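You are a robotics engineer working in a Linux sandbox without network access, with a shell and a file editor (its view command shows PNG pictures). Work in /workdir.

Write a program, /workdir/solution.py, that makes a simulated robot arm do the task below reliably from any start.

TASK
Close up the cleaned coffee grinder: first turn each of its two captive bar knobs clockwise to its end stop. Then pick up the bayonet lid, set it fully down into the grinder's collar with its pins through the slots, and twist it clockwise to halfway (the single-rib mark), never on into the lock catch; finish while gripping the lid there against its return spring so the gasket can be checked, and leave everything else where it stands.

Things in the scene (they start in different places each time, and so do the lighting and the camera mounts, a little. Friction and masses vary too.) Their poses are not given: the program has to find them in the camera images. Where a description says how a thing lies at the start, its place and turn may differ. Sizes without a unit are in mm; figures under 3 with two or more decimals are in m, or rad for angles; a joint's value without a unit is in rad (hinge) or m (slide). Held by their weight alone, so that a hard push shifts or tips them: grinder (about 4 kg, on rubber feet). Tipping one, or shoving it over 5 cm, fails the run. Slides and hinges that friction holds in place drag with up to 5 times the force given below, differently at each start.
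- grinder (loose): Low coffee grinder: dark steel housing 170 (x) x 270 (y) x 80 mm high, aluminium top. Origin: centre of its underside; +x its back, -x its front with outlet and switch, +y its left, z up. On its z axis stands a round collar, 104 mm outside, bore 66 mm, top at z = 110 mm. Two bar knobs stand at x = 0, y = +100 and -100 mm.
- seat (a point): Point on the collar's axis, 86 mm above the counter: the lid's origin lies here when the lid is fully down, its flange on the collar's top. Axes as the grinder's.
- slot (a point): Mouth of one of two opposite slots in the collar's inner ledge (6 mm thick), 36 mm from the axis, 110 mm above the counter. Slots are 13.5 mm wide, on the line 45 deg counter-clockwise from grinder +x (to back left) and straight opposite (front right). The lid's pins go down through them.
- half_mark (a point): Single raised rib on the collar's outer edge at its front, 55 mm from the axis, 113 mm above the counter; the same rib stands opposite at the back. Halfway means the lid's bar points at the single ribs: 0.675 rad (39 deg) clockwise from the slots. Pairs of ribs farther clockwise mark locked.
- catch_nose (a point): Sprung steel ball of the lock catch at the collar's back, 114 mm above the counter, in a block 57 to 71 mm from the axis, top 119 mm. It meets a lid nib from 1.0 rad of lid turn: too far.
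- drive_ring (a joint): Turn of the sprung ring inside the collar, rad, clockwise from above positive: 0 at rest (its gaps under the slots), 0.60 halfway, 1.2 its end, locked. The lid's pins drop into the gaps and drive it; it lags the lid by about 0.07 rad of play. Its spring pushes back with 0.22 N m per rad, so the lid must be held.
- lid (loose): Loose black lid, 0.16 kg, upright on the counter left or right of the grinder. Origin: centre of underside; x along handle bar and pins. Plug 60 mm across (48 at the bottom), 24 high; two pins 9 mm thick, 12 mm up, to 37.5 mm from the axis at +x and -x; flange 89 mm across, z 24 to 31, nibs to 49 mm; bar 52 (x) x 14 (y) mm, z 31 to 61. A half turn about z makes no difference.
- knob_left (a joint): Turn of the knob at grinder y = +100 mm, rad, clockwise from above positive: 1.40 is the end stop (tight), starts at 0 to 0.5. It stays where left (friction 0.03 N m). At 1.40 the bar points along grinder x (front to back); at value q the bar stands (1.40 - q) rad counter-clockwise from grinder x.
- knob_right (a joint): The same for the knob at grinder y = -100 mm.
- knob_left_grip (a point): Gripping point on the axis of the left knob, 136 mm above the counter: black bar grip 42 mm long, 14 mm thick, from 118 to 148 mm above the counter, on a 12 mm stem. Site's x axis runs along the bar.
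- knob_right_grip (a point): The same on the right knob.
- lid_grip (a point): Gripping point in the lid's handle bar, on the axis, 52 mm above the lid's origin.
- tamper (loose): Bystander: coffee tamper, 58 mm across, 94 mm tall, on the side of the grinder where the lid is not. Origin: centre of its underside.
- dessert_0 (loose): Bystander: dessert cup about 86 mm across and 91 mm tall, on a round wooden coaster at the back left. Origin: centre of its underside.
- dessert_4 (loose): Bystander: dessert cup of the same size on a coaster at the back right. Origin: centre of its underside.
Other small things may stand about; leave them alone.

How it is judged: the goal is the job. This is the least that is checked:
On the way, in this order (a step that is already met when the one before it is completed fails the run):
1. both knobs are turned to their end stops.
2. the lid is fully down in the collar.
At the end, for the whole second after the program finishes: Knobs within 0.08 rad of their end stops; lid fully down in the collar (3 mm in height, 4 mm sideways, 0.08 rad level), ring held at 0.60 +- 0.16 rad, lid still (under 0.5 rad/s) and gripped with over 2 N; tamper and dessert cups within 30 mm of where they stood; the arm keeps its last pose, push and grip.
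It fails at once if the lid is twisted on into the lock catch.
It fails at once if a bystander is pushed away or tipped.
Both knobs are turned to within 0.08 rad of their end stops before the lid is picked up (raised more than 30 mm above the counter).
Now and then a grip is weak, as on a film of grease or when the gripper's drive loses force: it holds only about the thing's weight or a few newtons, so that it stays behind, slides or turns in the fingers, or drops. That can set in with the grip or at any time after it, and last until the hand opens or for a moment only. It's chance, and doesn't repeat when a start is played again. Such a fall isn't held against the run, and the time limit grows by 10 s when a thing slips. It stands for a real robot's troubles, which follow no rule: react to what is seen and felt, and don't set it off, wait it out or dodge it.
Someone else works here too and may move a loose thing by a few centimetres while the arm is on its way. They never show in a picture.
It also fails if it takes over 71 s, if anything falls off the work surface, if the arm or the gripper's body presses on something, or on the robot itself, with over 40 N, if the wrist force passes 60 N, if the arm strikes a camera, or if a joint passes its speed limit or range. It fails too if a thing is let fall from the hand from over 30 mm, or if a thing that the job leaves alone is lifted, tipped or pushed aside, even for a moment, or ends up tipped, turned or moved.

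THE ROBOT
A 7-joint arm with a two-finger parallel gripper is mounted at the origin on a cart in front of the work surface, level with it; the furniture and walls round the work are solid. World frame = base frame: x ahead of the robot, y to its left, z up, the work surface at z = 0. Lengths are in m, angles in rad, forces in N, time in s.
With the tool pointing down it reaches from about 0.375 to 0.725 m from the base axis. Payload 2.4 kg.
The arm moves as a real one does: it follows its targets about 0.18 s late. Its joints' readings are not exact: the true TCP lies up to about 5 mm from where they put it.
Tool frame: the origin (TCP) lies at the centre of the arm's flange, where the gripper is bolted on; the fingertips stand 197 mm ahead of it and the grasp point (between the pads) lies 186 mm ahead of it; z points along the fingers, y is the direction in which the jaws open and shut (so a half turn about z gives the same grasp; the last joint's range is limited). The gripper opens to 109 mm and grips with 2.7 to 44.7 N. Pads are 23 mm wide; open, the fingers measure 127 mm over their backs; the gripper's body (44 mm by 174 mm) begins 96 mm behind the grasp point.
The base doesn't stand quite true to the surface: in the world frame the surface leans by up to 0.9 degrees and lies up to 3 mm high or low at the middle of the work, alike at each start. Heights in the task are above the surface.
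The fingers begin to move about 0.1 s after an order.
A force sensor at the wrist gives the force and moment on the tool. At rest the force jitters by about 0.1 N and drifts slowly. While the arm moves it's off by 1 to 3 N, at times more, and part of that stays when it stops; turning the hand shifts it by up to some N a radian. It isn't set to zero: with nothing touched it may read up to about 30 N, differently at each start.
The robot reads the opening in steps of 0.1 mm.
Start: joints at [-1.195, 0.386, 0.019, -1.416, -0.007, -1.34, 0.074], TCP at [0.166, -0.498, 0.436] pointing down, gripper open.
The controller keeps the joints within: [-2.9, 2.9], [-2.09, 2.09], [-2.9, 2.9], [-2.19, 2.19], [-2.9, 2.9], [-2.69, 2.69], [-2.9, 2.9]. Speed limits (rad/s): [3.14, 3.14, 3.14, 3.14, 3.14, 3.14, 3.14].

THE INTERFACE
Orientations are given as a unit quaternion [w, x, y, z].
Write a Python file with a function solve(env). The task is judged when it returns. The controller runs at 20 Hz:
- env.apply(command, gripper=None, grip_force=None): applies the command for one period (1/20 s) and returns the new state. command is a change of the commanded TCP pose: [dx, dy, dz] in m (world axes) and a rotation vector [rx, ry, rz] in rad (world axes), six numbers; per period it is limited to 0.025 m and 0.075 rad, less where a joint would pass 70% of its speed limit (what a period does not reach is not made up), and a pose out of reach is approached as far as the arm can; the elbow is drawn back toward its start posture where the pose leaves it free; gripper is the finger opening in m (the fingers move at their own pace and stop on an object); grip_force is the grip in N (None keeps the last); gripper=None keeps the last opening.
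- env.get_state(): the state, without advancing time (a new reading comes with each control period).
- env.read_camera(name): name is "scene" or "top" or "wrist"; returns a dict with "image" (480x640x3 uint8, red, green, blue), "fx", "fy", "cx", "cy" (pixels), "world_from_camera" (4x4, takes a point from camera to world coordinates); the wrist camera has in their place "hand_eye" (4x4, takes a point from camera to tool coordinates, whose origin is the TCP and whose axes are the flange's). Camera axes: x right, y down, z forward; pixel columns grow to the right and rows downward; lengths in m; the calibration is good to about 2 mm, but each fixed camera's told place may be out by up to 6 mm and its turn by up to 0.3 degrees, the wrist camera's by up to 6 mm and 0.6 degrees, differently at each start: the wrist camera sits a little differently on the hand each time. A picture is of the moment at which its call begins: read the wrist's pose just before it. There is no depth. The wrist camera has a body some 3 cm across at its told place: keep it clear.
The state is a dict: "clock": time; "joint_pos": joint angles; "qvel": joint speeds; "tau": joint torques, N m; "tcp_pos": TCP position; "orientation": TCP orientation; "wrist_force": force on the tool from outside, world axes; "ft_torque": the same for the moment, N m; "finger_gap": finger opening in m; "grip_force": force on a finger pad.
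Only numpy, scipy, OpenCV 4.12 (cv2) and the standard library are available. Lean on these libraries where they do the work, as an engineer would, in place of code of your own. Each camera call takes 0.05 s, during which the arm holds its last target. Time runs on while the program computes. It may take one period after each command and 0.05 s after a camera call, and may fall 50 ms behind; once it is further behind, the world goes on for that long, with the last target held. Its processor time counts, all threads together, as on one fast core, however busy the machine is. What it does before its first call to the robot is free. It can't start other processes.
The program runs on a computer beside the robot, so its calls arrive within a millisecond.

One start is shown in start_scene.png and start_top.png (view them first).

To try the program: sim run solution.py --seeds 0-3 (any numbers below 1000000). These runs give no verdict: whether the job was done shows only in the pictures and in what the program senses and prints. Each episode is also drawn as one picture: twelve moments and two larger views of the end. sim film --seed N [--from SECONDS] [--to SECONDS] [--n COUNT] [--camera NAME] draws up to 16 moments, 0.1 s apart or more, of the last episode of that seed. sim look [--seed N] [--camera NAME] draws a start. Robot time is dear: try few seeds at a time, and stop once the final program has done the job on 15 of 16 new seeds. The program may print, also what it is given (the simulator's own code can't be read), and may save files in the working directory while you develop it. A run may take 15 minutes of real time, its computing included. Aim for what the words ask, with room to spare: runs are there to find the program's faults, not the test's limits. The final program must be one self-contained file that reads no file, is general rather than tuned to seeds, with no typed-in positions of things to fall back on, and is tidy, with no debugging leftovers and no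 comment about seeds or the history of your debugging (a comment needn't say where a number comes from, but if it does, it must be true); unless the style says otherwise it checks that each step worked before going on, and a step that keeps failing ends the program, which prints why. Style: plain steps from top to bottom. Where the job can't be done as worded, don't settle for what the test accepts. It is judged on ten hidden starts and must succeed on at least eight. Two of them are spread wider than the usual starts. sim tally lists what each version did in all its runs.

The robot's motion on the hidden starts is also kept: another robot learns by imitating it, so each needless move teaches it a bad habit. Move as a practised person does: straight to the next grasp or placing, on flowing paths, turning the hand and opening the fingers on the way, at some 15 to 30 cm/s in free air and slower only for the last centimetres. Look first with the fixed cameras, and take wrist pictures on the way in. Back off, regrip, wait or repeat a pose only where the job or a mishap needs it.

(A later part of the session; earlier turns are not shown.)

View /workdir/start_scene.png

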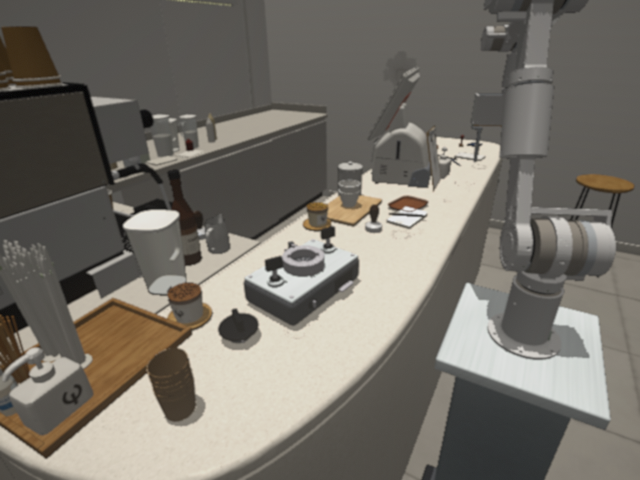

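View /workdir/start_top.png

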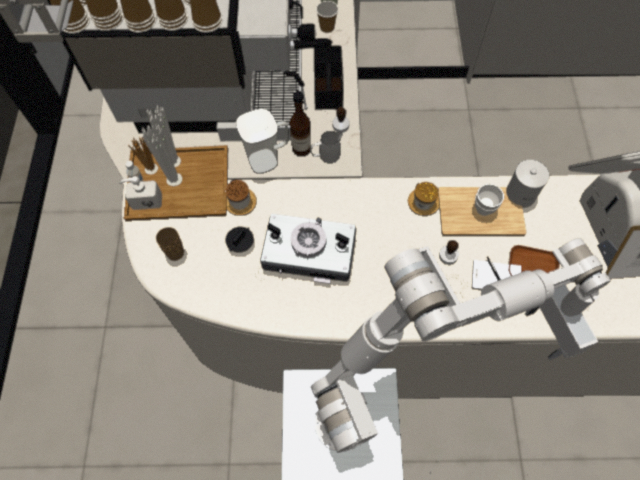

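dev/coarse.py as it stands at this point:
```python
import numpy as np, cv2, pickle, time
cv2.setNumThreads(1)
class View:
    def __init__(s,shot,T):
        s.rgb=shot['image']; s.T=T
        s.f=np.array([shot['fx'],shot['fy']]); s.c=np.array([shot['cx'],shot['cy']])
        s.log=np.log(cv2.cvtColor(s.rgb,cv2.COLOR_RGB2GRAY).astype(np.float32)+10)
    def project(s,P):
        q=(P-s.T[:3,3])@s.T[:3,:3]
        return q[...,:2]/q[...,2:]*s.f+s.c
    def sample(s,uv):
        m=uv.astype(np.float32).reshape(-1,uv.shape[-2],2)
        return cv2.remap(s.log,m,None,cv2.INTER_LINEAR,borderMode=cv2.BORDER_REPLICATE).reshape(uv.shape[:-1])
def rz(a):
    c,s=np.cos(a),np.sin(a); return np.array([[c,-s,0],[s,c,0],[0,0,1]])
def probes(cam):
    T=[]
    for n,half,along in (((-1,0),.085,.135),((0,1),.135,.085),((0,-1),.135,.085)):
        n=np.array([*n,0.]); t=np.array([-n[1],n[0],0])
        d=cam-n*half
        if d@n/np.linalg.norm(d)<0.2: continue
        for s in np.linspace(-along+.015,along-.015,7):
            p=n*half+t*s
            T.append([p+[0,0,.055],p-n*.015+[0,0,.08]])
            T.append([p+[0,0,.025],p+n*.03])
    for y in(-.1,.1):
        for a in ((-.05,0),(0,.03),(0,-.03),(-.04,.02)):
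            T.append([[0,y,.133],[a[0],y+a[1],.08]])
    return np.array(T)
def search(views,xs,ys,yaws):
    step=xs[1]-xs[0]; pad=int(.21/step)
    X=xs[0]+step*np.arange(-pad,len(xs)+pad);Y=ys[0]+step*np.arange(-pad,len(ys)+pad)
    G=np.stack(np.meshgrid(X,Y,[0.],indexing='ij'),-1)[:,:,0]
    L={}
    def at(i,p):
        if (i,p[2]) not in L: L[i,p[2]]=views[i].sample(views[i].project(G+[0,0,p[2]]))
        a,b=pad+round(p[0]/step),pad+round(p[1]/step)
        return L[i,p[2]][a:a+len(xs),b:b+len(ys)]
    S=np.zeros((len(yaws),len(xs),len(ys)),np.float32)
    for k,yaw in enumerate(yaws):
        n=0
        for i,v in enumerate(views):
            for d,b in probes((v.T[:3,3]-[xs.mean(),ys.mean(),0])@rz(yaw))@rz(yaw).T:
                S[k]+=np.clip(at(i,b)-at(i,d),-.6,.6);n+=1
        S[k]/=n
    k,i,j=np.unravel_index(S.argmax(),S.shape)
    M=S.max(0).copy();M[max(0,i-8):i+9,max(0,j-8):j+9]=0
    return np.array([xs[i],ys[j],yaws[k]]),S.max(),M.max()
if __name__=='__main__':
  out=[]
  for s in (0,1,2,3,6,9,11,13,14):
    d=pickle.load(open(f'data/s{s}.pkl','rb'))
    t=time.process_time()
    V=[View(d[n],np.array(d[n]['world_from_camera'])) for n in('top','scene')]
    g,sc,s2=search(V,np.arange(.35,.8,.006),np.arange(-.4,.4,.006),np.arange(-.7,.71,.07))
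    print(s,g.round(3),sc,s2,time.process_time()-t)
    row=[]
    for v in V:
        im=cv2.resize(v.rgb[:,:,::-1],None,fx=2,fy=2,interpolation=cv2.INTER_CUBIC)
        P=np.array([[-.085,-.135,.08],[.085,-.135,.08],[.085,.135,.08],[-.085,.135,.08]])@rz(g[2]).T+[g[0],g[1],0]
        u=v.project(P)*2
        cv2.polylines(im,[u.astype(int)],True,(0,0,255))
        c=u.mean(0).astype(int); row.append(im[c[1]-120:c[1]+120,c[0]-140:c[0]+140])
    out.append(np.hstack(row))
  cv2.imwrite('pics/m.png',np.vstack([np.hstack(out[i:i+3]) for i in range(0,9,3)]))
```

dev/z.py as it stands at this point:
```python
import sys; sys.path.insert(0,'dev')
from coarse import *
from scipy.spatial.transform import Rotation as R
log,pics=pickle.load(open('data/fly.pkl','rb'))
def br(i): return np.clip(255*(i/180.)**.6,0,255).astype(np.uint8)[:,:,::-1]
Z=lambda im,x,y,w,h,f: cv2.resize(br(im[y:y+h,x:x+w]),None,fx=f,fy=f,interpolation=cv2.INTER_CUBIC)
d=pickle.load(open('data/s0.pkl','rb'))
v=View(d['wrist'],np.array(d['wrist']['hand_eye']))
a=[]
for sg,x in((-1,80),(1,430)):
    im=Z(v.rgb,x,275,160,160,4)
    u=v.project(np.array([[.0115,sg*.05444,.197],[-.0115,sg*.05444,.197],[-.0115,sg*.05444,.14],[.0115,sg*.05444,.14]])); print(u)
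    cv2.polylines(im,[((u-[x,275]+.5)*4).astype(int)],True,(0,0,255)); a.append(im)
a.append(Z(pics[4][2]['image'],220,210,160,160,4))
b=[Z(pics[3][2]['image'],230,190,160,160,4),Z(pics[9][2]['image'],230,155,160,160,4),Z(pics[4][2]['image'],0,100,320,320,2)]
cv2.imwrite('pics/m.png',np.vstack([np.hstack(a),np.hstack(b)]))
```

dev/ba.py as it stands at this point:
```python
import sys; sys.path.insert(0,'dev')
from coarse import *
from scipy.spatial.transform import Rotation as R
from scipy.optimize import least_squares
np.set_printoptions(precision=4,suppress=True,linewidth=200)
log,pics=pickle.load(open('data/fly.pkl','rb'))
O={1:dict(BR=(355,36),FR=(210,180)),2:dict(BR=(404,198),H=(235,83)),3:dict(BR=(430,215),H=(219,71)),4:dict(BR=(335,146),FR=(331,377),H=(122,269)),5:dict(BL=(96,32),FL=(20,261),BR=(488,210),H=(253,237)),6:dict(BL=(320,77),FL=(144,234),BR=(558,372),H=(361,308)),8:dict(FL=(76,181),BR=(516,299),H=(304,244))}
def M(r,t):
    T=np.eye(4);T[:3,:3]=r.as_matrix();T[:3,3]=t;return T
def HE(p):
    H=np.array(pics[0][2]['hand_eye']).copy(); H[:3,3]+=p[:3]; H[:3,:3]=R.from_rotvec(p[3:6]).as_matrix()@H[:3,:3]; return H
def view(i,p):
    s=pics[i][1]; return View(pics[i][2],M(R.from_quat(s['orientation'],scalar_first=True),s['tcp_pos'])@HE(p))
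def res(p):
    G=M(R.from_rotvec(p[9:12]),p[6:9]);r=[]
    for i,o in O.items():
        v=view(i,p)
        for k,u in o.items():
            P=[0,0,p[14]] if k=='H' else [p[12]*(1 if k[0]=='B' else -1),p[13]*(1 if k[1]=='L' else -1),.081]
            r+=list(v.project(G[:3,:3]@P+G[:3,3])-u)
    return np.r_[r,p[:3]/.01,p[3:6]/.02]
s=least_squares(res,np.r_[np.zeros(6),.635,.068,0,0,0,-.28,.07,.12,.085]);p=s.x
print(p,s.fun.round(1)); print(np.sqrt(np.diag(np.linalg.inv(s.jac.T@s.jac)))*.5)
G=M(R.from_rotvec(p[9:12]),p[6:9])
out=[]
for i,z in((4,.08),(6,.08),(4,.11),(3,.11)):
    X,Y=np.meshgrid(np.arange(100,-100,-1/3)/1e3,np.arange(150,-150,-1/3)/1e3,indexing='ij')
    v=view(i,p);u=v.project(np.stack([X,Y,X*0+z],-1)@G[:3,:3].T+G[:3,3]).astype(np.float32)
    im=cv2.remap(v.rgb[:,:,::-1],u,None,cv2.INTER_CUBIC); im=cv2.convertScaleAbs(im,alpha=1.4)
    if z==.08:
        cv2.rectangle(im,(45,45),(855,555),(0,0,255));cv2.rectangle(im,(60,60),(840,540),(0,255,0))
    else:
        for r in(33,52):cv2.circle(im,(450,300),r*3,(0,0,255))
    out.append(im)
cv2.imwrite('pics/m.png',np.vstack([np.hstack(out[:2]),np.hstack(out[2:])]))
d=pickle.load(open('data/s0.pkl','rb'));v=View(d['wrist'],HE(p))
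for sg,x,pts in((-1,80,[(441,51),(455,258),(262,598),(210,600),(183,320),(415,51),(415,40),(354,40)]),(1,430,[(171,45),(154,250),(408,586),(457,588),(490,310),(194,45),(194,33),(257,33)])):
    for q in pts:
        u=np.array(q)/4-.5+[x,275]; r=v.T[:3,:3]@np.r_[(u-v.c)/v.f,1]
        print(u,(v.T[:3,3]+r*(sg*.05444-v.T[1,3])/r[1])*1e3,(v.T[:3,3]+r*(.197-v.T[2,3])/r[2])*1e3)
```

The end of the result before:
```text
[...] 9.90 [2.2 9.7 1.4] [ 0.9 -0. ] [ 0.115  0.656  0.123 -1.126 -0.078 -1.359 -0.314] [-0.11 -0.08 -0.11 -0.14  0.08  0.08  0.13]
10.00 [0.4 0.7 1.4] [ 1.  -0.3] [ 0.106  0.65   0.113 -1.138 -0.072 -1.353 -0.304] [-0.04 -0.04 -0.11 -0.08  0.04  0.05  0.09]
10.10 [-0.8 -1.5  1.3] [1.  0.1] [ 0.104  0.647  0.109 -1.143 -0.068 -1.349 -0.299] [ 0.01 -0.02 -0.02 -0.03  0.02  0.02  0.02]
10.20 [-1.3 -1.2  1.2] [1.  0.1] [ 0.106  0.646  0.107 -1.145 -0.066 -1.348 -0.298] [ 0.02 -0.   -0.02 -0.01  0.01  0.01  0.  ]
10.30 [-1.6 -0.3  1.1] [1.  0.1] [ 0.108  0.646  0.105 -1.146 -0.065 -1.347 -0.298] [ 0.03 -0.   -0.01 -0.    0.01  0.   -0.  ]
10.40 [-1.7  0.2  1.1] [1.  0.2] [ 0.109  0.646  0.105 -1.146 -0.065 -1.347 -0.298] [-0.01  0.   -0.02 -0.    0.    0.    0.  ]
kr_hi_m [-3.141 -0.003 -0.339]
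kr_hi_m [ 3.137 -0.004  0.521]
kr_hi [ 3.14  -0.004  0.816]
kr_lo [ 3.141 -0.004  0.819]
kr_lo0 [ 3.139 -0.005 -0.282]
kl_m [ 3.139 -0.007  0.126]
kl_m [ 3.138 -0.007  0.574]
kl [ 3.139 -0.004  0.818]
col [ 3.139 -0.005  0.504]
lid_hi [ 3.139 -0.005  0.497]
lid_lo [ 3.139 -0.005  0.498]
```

```bash
cd /workdir; cat > dev/part1.py <<'E'
"""Close the coffee grinder: tighten both knobs, seat the lid, twist it halfway and hold it.

The fixed cameras find the grinder and the lid roughly. The wrist camera, calibrated on the
finger pads, refines each pose on the way in. Contacts are guided by the wrist force.
Poses are 4x4 matrices; lengths are in m, angles in rad, forces in N.
"""
import itertools

import cv2
import numpy as np
from scipy.optimize import least_squares
from scipy.spatial.transform import Rotation

cv2.setNumThreads(1)

# Gripper
GRASP_DEPTH = 0.186
TIP_LENGTH = 0.011          # fingertips beyond the grasp point
OPENING = 0.056             # a knob can turn freely between the pads
BAR_THICKNESS = 0.014       # knobs and lid alike

# Grinder and lid
KNOB_Y = {"right": -0.100, "left": 0.100}
KNOB_TOP = 0.148
KNOB_GRIP_Z = 0.137
KNOB_MID_START = 1.15       # middle of the range of turn that a knob has left at the start
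COLLAR_TOP = 0.110
SEAT_Z = 0.086
SLOT_ANGLE = np.pi / 4
HALF_TWIST = 0.675
LID_TOP = 0.061
LID_GRIP_Z = 0.052
FLANGE_RADIUS = 0.0445

UP = np.array([0.0, 0.0, 1.0])


class StepFailed(Exception):
    """A step could not be done; the message says why."""


# ---------------------------------------------------------------- geometry

def make_pose(position, rotvec=(0, 0, 0)):
    pose = np.eye(4)
    pose[:3, :3] = cv2.Rodrigues(np.array(rotvec, float))[0]
    pose[:3, 3] = position
    return pose


def turned(pose, angle):
    return pose @ make_pose((0, 0, 0), angle * UP)


def transform(pose, points):
    return np.asarray(points) @ pose[:3, :3].T + pose[:3, 3]


def yaw_of(pose):
    return np.arctan2(pose[1, 0], pose[0, 0])


def nearest_half_turn(angle, near):
    """The angle, plus the number of half turns that brings it closest to `near`."""
    return near + (angle - near + np.pi / 2) % np.pi - np.pi / 2


def box(xs, ys, zs):
    return np.array(list(itertools.product(xs, ys, zs)))


def circle(radius, z, count, x=0.0, y=0.0):
    a = np.linspace(0, 2 * np.pi, count, endpoint=False)
    return np.c_[x + radius * np.cos(a), y + radius * np.sin(a), np.full(count, z)]


def edge_loop(corners, spacing=0.003):
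    """A closed polygon cut into short edges (n x 2 x 3). Edges have their dark side on the left."""
    points = np.vstack([
        np.linspace(a, b, max(1, round(np.linalg.norm(b - a) / spacing)), endpoint=False)
        for a, b in zip(corners, np.roll(corners, -1, axis=0))])
    return np.stack([points, np.roll(points, -1, axis=0)], axis=1)


# ---------------------------------------------------------------- pictures

class View:
    """A picture's brightness and its camera. Hidden pixels read as NaN."""

    def __init__(self, shot, camera):
        self.camera = np.array(camera)
        self.focal = np.array([shot["fx"], shot["fy"]])
        self.centre = np.array([shot["cx"], shot["cy"]])
        red, green, blue = cv2.split(shot["image"])
        value = cv2.max(cv2.max(red, green), blue).astype(np.float32)
        self.brightness = cv2.GaussianBlur(value, (0, 0), 0.7) + 10

    def project(self, points):
        local = (points - self.camera[:3, 3]) @ self.camera[:3, :3]
        return local[..., :2] / np.maximum(local[..., 2:], 0.01) * self.focal + self.centre

    def at_pixels(self, pixels):
        grid = pixels.astype(np.float32).reshape(-1, pixels.shape[-2], 2)
        values = cv2.remap(self.brightness, grid, None, cv2.INTER_LINEAR, borderValue=np.nan)
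        return values.reshape(pixels.shape[:-1])

    def log_at(self, points):
        return np.log(self.at_pixels(self.project(points)))

    def hide(self, points):
        """Blank out a convex solid that stands in front of what is looked for."""
        hull = cv2.convexHull(self.project(points).round().astype(np.int32))
        cv2.fillConvexPoly(self.brightness, hull, np.nan)
        cv2.polylines(self.brightness, [hull], True, np.nan, 5)

    def outline(self, pose, points, spacing=0.003):
        """Silhouette edges, in its own frame, of a dark convex solid."""
        pixels = self.project(transform(pose, points)).astype(np.float32)
        hull = cv2.convexHull(pixels, clockwise=True, returnPoints=False)[:, 0]
        return edge_loop(points[hull], spacing)

    def camera_in(self, pose):
        return transform(np.linalg.inv(pose), self.camera[:3, 3])


def contrast(dark, bright):
    """Vote between -1 and 1 on two log brightnesses, 0 where one is hidden."""
    vote = np.clip((bright - dark) / 0.6, -1, 1)
    return np.where(np.isnan(vote), 0, vote)


def search(views, probes, guess, span, step, turns):
    """Slide and turn pairs of dark and bright probe points over the counter: best pose, score."""
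    half, pad = np.round(np.array(span) / step).astype(int), round(0.2 / step)
    xs, ys = (step * np.arange(-n - pad, n + pad + 1) for n in half)
    plane = np.stack(np.meshgrid(xs, ys, [0.0], indexing="ij"), axis=-1)[:, :, 0] + guess[:3, 3]
    rows, columns = 2 * half + 1
    scores = np.zeros((len(turns), rows, columns), np.float32)
    count = 0
    for view in views:
        pairs = probes(view, guess)
        layers = {z: view.log_at(plane + z * UP) for z in np.unique(pairs[..., 2])}
        count += len(pairs)
        for score, turn in zip(scores, turns):
            offsets = transform(turned(np.eye(4), yaw_of(guess) + turn), pairs)[..., :2]
            for cells, heights in zip(pad + np.round(offsets / step).astype(int), pairs[..., 2]):
                score += contrast(*(layers[z][i:i + rows, j:j + columns]
                                    for (i, j), z in zip(cells, heights)))
    k, i, j = np.unravel_index(scores.argmax(), scores.shape)
    pose = make_pose(plane[pad + i, pad + j], (yaw_of(guess) + turns[k]) * UP)
    return pose, scores.max() / count


def match_edges(view, pose, edges, reach):
    """Look across each model edge, `reach` pixels either way, for a step from dark to bright.

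    Returns the matched model points, their normals and pixels, and the number of edges in view.
    """
    ends = view.project(transform(pose, edges))
    along = ends[:, 1] - ends[:, 0]
    normals = along[:, ::-1] * [-1, 1] / (np.linalg.norm(along, axis=1, keepdims=True) + 1e-9)
    steps = np.arange(-reach - 2, reach + 3)
    profiles = view.at_pixels(ends.mean(axis=1)[:, None] + steps[:, None] * normals[:, None])
    in_view = np.isfinite(profiles[:, reach:reach + 5]).all(axis=1)
    slope = np.nan_to_num(profiles[:, 2:] - profiles[:, :-2])
    strength = np.nan_to_num(slope / profiles[:, 1:-1])[:, 1:-1]
    before, peak, after = slope[:, :-2], slope[:, 1:-1], slope[:, 2:]
    strength *= (peak > before) & (peak >= after)
    best = np.arange(len(edges)), (strength / (1 + (steps[2:-2] / reach) ** 2)).argmax(axis=1)
    found = in_view & (strength[best] > 0.1)
    before, peak, after = (values[best][found] for values in (before, peak, after))
    shift = steps[2:-2][best[1][found]] + 0.5 * (before - after) / (before - 2 * peak + after)
    pixels = ends.mean(axis=1)[found] + shift[:, None] * normals[found]
    return edges.mean(axis=1)[found], normals[found], pixels, in_view.sum()


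def fit(view, model, guess, spread, reaches=(8, 4, 2)):
    """Move a rigid edge model onto the picture: its pose, and the share of edges that agree.

    `spread` is how far the guess may be out: three shifts and three turns, in its own axes.
    """
    change, pose = np.zeros(6), guess
    for reach in reaches:
        points, normals, pixels, in_view = match_edges(view, pose, model(view, pose), reach)
        if len(points) < 15:
            return guess, 0.0

        def moved(x):
            return guess @ make_pose(*np.split(x * spread, 2))

        def misses(x):
            return ((view.project(transform(moved(x), points)) - pixels) * normals).sum(axis=1)

        def residuals(x):
            miss = misses(x) / (0.3 * reach)
            return np.r_[np.sign(miss) * np.sqrt(np.log1p(miss ** 2)), x]

        change = least_squares(residuals, change, method="lm", ftol=1e-3).x
        pose = moved(change)
    return pose, (np.abs(misses(change)) < 1).sum() / in_view


# ---------------------------------------------------------------- what things look like

def finger(side, gap):
    return box((-0.0125, 0.0125), side * (gap / 2 + np.array([0, 0.010])), (0.090, 0.197))


GRIPPER_BODY = box((-0.015, 0.015), (-0.09, 0.09), (0.080, 0.106))
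KNOB_BAR = (box((-0.017, 0.017), (-0.003, 0.003), (0.122, 0.144))[:, None]
            + 0.004 * Rotation.create_group("I").apply(UP)).reshape(-1, 3)
FLANGE = np.vstack([circle(FLANGE_RADIUS, z, 90) for z in (0.0245, 0.0305)])
HOUSING_SIDES = [(np.array([sign, 0.0, 0.0]), 0.085, 0.135) for sign in (-1, 1)] \
    + [(np.array([0.0, sign, 0.0]), 0.135, 0.085) for sign in (-1, 1)]
GRINDER_CIRCLES = np.vstack(
    [edge_loop(circle(0.033, COLLAR_TOP, 60)), edge_loop(circle(0.012, SEAT_Z, 24)[::-1])]
    + [edge_loop(circle(0.013, 0.088, 24, y=y)) for y in KNOB_Y.values()]
    + [edge_loop(circle(0.0048, z, 12, x, y))
       for x, y, z in box((-0.068, 0.068), (-0.118, 0.118), (0.081,))])


def pad_edges(gap):
    pads = [box((-0.0108, 0.0108), side * (gap / 2 + np.array([0, 0.0027])), (0.1405, 0.1965))
            for side in (-1, 1)]
    return lambda view, pose: np.vstack([view.outline(pose, pad, 0.001) for pad in pads])


def grinder_edges(view, pose):
    """Bore, burr hub, knob feet and screws, and the top plate's rim where the housing shows."""
    edges = [GRINDER_CIRCLES]
    for normal, distance, half_length in HOUSING_SIDES:
        camera = view.camera_in(pose) - distance * normal - 0.08 * UP
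        if camera @ normal > -0.22 * camera[2]:
            along = np.arange(-half_length + 0.018, half_length - 0.018, 0.005)[:, None]
            rim = (distance - 0.006) * normal + along * np.cross(normal, UP) + 0.0785 * UP
            edges.append(np.stack([rim[:-1], rim[1:]], axis=1))
    return np.vstack(edges)


def knob_edges(view, pose):
    return view.outline(pose, KNOB_BAR, 0.0015)


def lid_edges(view, pose):
    return view.outline(pose, FLANGE)


def grinder_far_probes(view, pose):
    """Dark housing sides between the bright top and the counter, and dark knobs over the top."""
    pairs = [[(0, y, 0.133), (dx, y + dy, 0.08)] for y in KNOB_Y.values()
             for dx, dy in ((-0.05, 0), (0, 0.03), (0, -0.03), (-0.04, 0.02))]
    for normal, distance, half_length in HOUSING_SIDES:
        camera = view.camera_in(pose) - distance * normal
        if camera @ normal > 0.2 * np.linalg.norm(camera):
            for along in np.linspace(-1, 1, 7) * (half_length - 0.015):
                foot = distance * normal + along * np.cross(normal, UP)
                pairs.append([foot + 0.060 * UP, foot - 0.018 * normal + 0.08 * UP])
                pairs.append([foot + 0.025 * UP, foot + 0.030 * normal])
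    return np.array(pairs)


def grinder_near_probes(view, pose):
    """Points either side of the grinder's edges."""
    edges = grinder_edges(view, pose)[::3]
    across = np.cross(UP, edges[:, 1] - edges[:, 0])
    across *= 0.002 / np.linalg.norm(across, axis=1, keepdims=True)
    return np.stack([edges[:, 0] + across, edges[:, 0] - 2 * across], axis=1)


def lid_probes(view, pose):
    """The dark flange against the counter all round it."""
    around = circle(0.060, 0.025, 16)
    return np.vstack([np.stack([circle(r, 0.031, 16), around], axis=1) for r in (0.018, 0.037)])


# ---------------------------------------------------------------- finding things

def calibrate_wrist(shot, gap):
    """The wrist camera's true mount, from where it sees the finger pads; and the fit's quality."""
    told = np.array(shot["hand_eye"])
    view, camera = View(shot, told), make_pose(told[:3, 3])
    pads = pad_edges(gap)

    def pads_from_camera(view, pose):
        return pads(view, pose @ np.linalg.inv(camera)) - camera[:3, 3]

    pose, quality = fit(view, pads_from_camera, camera, np.repeat([0.005, 0.008], 3),
                        (24, 12, 6, 3, 2))
    return camera @ np.linalg.inv(pose) @ told, quality


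def spot_grinder(views):
    """Rough pose from the fixed cameras, anywhere within the arm's reach ahead; or None."""
    pose, score = search(views, grinder_far_probes, make_pose((0.55, 0, 0)), (0.25, 0.4), 0.006,
                         np.arange(-0.84, 0.85, 0.07))
    return pose if score > 0.5 else None


def spot_lid(views, grinder):
    """Rough place from the fixed cameras, anywhere round the grinder, and its score."""
    return search(views, lid_probes, grinder, (0.32, 0.55), 0.004, [0.0])


def locate_grinder(view, guess):
    """Pose in a wrist picture, searching round the guess if it isn't there; or None."""
    spread = np.array([0.01, 0.01, 0.003, 0.003, 0.003, 0.05])
    pose, quality = fit(view, grinder_edges, guess, spread)
    if quality < 0.5:
        guess, _ = search([view], grinder_near_probes, guess, (0.07, 0.07), 0.0025,
                          np.arange(-0.3, 0.31, 0.04))
        pose, quality = fit(view, grinder_edges, guess, spread)
    return pose, quality


def locate_knob(view, grinder, side):
    """How far a knob's bar stands counter-clockwise from its end stop; or None."""
    base = grinder @ make_pose((0, KNOB_Y[side], 0))
    inside = box(np.linspace(-0.017, 0.017, 7), (-0.005, 0.005), (0.122, 0.144))
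    angles = np.arange(-0.2, 1.7, 0.05)
    shade = view.log_at(np.array([transform(turned(base, a), inside) for a in angles]))
    if np.isnan(shade).mean(axis=1).max() > 0.4:
        return None, 0
    guess = turned(base, angles[np.nanmean(shade, axis=1).argmin()])
    pose, quality = fit(view, knob_edges, guess, np.array([1e-3, 1e-3, 1e-3, 1e-4, 1e-4, 0.2]),
                        (6, 3, 2))
    return np.linalg.inv(base) @ pose, quality


def nib_turn(view, lid):
    """Turn from the pose's x axis to the lid's nibs, and how clearly they show."""
    shade = np.mean([view.log_at(transform(lid, circle(r, 0.0275, 360)))
                     for r in (0.0463, 0.0470, 0.0477)], axis=0)
    beside = np.minimum(np.roll(shade, 9), np.roll(shade, -9))
    votes = np.maximum(np.nan_to_num(beside - shade), 0).reshape(2, 180).sum(axis=0)
    votes = gaussian_filter1d(votes, 2.5, mode="wrap")
    return nearest_half_turn(np.radians(votes.argmax()), 0), votes.max()


def locate_lid(view, guess):
    spread = np.array([0.01, 0.01, 0.002, 0.003, 0.003, 1e-4])
    guess, score = search([view], lid_probes, guess, (0.09, 0.09), 0.003, [0.0])
    pose, quality = fit(view, lid_edges, guess, spread, (14, 5, 2))
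    turn, clarity = nib_turn(view, pose)
    return turned(pose, turn), score, quality, clarity
E
sed -i 's/^from scipy.optimize/from scipy.ndimage import gaussian_filter1d\nfrom scipy.optimize/' dev/part1.py
cat > dev/t1.py <<'E'
import sys,pickle,time; sys.path.insert(0,'dev')
from part1 import *
np.set_printoptions(precision=1,suppress=True,linewidth=200)
def p6(T): return np.r_[T[:3,3],Rotation.from_matrix(T[:3,:3]).as_rotvec()]*1e3
for s in (0,1,2,3,6,9,11,13,14):
    d=pickle.load(open(f'data/s{s}.pkl','rb')); t=time.process_time()
    H,q=calibrate_wrist(d['wrist'],d['s']['finger_gap']); T=np.array(d['wrist']['hand_eye']); t1=time.process_time()
    V=[View(d[n],d[n]['world_from_camera']) for n in('top','scene')]
    g=spot_grinder(V); t2=time.process_time(); l,sc=spot_lid(V,g)
    print(s,(H-T)[:3,3]*1e3,p6(H@np.linalg.inv(T))[3:],round(q,2),p6(g),p6(l)[:2],round(sc,2),np.diff([t,t1,t2,time.process_time()])*1e3)
    if s==0:H0,g0,l0=H,g,l
log,pics=pickle.load(open('data/fly.pkl','rb')); out=[]
for tag,s,shot in pics[1:]:
    hand=make_pose(s['tcp_pos'],Rotation.from_quat(s['orientation'],scalar_first=True).as_rotvec())
    H,q=calibrate_wrist(shot,s['finger_gap']); print('   he',(H-T)[:3,3]*1e3,p6(H@np.linalg.inv(T))[3:],round(q,2))
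    t=time.process_time()
    v=View(shot,hand@H0)
    for b in(finger(-1,s['finger_gap']),finger(1,s['finger_gap']),GRIPPER_BODY): v.hide(transform(hand,b))
    im=cv2.convertScaleAbs(shot['image'][:,:,::-1],alpha=1.4); im[np.isnan(v.brightness),0]=160
    def draw(pose,m,c):
        for u in v.project(transform(pose,m(v,pose).mean(1))): cv2.circle(im,tuple(np.clip(u.round(),-9,999).astype(int)),1,c,-1)
    if tag[:3]!='lid':
        g,q=locate_grinder(v,g0); print(tag,p6(g),round(q,2),round((time.process_time()-t)*1e3)); draw(g,grinder_edges,(0,0,255))
        if q>.5:g0=g
        for side in KNOB_Y:
            t=time.process_time();k,q=locate_knob(v,g,side)
            if q: print('      ',side,p6(k),round(q,2),round((time.process_time()-t)*1e3)); draw(g@make_pose((0,KNOB_Y[side],0))@k,knob_edges,(0,255,0))
    else:
        l,*q=locate_lid(v,l0); print(tag,p6(l),q,round((time.process_time()-t)*1e3)); draw(l,lid_edges,(0,255,0))
    out.append(im)
out.pop(8)
cv2.imwrite('pics/m.png',np.vstack([np.hstack(out[i:i+3]) for i in range(0,9,3)]))
E
OPENBLAS_NUM_THREADS=1 python3 dev/t1.py
```

View /workdir/pics/m.png

```text
0 [ 3.6 -3.7  3.5] [-7.   3.1  3.6] 0.88 [ 634.   66.    0.    0.    0. -280.] [470. 266.] 1.0 [28.4 70.6 43.6]
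1 [2.4 2.9 2.7] [-1.9  3.9  3.2] 0.76 [532. -24.   0.   0.   0. 280.] [404. 352.] 1.0 [18.9 56.8 35.8]
2 [ 4.8 -1.8  1. ] [ 3.5  1.6 -3.9] 0.81 [670.  72.   0.   0.   0.  -0.] [586.  -4.] 0.73 [22.4 58.8 35.7]
3 [-0.1 -1.8  4.4] [-3.8  4.4  0.7] 0.89 [562.  24.   0.   0.   0.  70.] [534. 500.] 0.74 [19.3 64.9 40.4]
6 [1.3 0.1 4.7] [ 8.1  0.4 17.5] 0.82 [640. -54.   0.   0.   0. -70.] [ 436. -166.] 0.68 [28.7 68.2 40.6]
9 [ 1.4 -3.3  4.1] [ 1.7 -5.2  0.8] 0.77 [586. -72.   0.   0.   0. 210.] [ 630. -452.] 0.66 [23.9 64.4 35.2]
11 [ 4.6 -2.  -0.5] [ 6.6  5.2 -0.7] 0.82 [ 442. -120.    0.    0.    0. -350.] [402. 200.] 1.0 [22.3 63.7 37.9]
13 [ 1.4 -3.5  5. ] [ 5.2 -3.9 -1.1] 0.83 [ 520.  -78.    0.    0.    0. -140.] [480. 170.] 1.0 [21.1 66.9 38.1]
14 [ 3.4 -3.   3.1] [-3.  -1.2 -0.2] 0.85 [634.  48.   0.   0.   0. 280.] [526. 516.] 0.75 [23.  60.3 38. ]
   he [ 3.6 -3.9  3.3] [-8.6  3.1  4.1] 0.97
kr_hi_m [ 634.    81.    -1.9    0.4    0.9 -294.9] 0.57 76
       right [  0.3   0.3  -2.5   0.    0.  942.7] 0.93 11
   he [ 3.5 -3.9  3.4] [-8.5  3.6  4.3] 0.93
kr_hi [ 633.8   81.6   -1.9    2.6    2.1 -296.1] 0.78 12
       right [  0.3   0.1  -1.3  -0.    0.  952.9] 0.81 10
   he [ 3.5 -3.9  3.3] [-8.3  3.8  4.3] 0.92
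kr_lo [ 633.7   81.6   -2.1    5.7    2.8 -295.7] 0.75 13
       right [  0.3   0.2  -1.2   0.    0.  946.1] 0.87 11
   he [ 3.6 -3.9  3.4] [-8.6  3.3  4.1] 0.95
kr_lo0 [ 634.4   81.1   -1.9    6.7    1.2 -295.3] 0.83 14
       right [ -0.5   0.4  -2.2   0.    0.  950.5] 0.95 10
   he [ 3.4 -3.8  3.4] [-5.4  4.7  0.3] 0.89
kl_m [ 634.1   81.8   -2.2    8.     0.8 -294.6] 0.72 14
       left [ -0.2   0.3  -1.5   0.    0.  998.8] 0.98 10
   he [ 3.7 -4.   3.5] [-8.4  2.4  3.1] 0.91
kl_m [ 633.5   82.5   -2.6    8.7    2.4 -294.1] 0.7 15
       left [ -0.1  -0.6  -1.7   0.    0.  998.3] 0.93 9
   he [ 3.5 -3.9  3.3] [-8.   3.6  3.6] 0.9
kl [ 633.1   83.1   -2.4    9.9    5.  -293.5] 0.77 13
       left [  0.1  -0.9  -1.7   0.    0.  993.5] 0.87 11
   he [ 3.5 -4.   3.1] [-8.9  3.5  3.8] 0.97
col [ 633.5   82.1   -2.2    8.3    4.7 -294.2] 0.7 12
       left [ -0.3   0.1  -2.4   0.    0.  989.7] 0.96 9
   he [ 3.6 -3.9  3.4] [-8.6  3.1  4.4] 0.94
lid_hi [472.9 270.8  -4.9   1.   -0.1 522.9] [np.float32(1.0), np.float64(0.8936170212765957), np.float32(2.4922674)] 22
   he [ 3.7 -4.1  3.5] [-12.1   3.3   8.4] 0.9
lid_lo [472.6 270.3  -4.7   1.5   0.1 522.9] [np.float32(0.85305053), np.float64(0.8902439024390244), np.float32(2.4144046)] 21
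```

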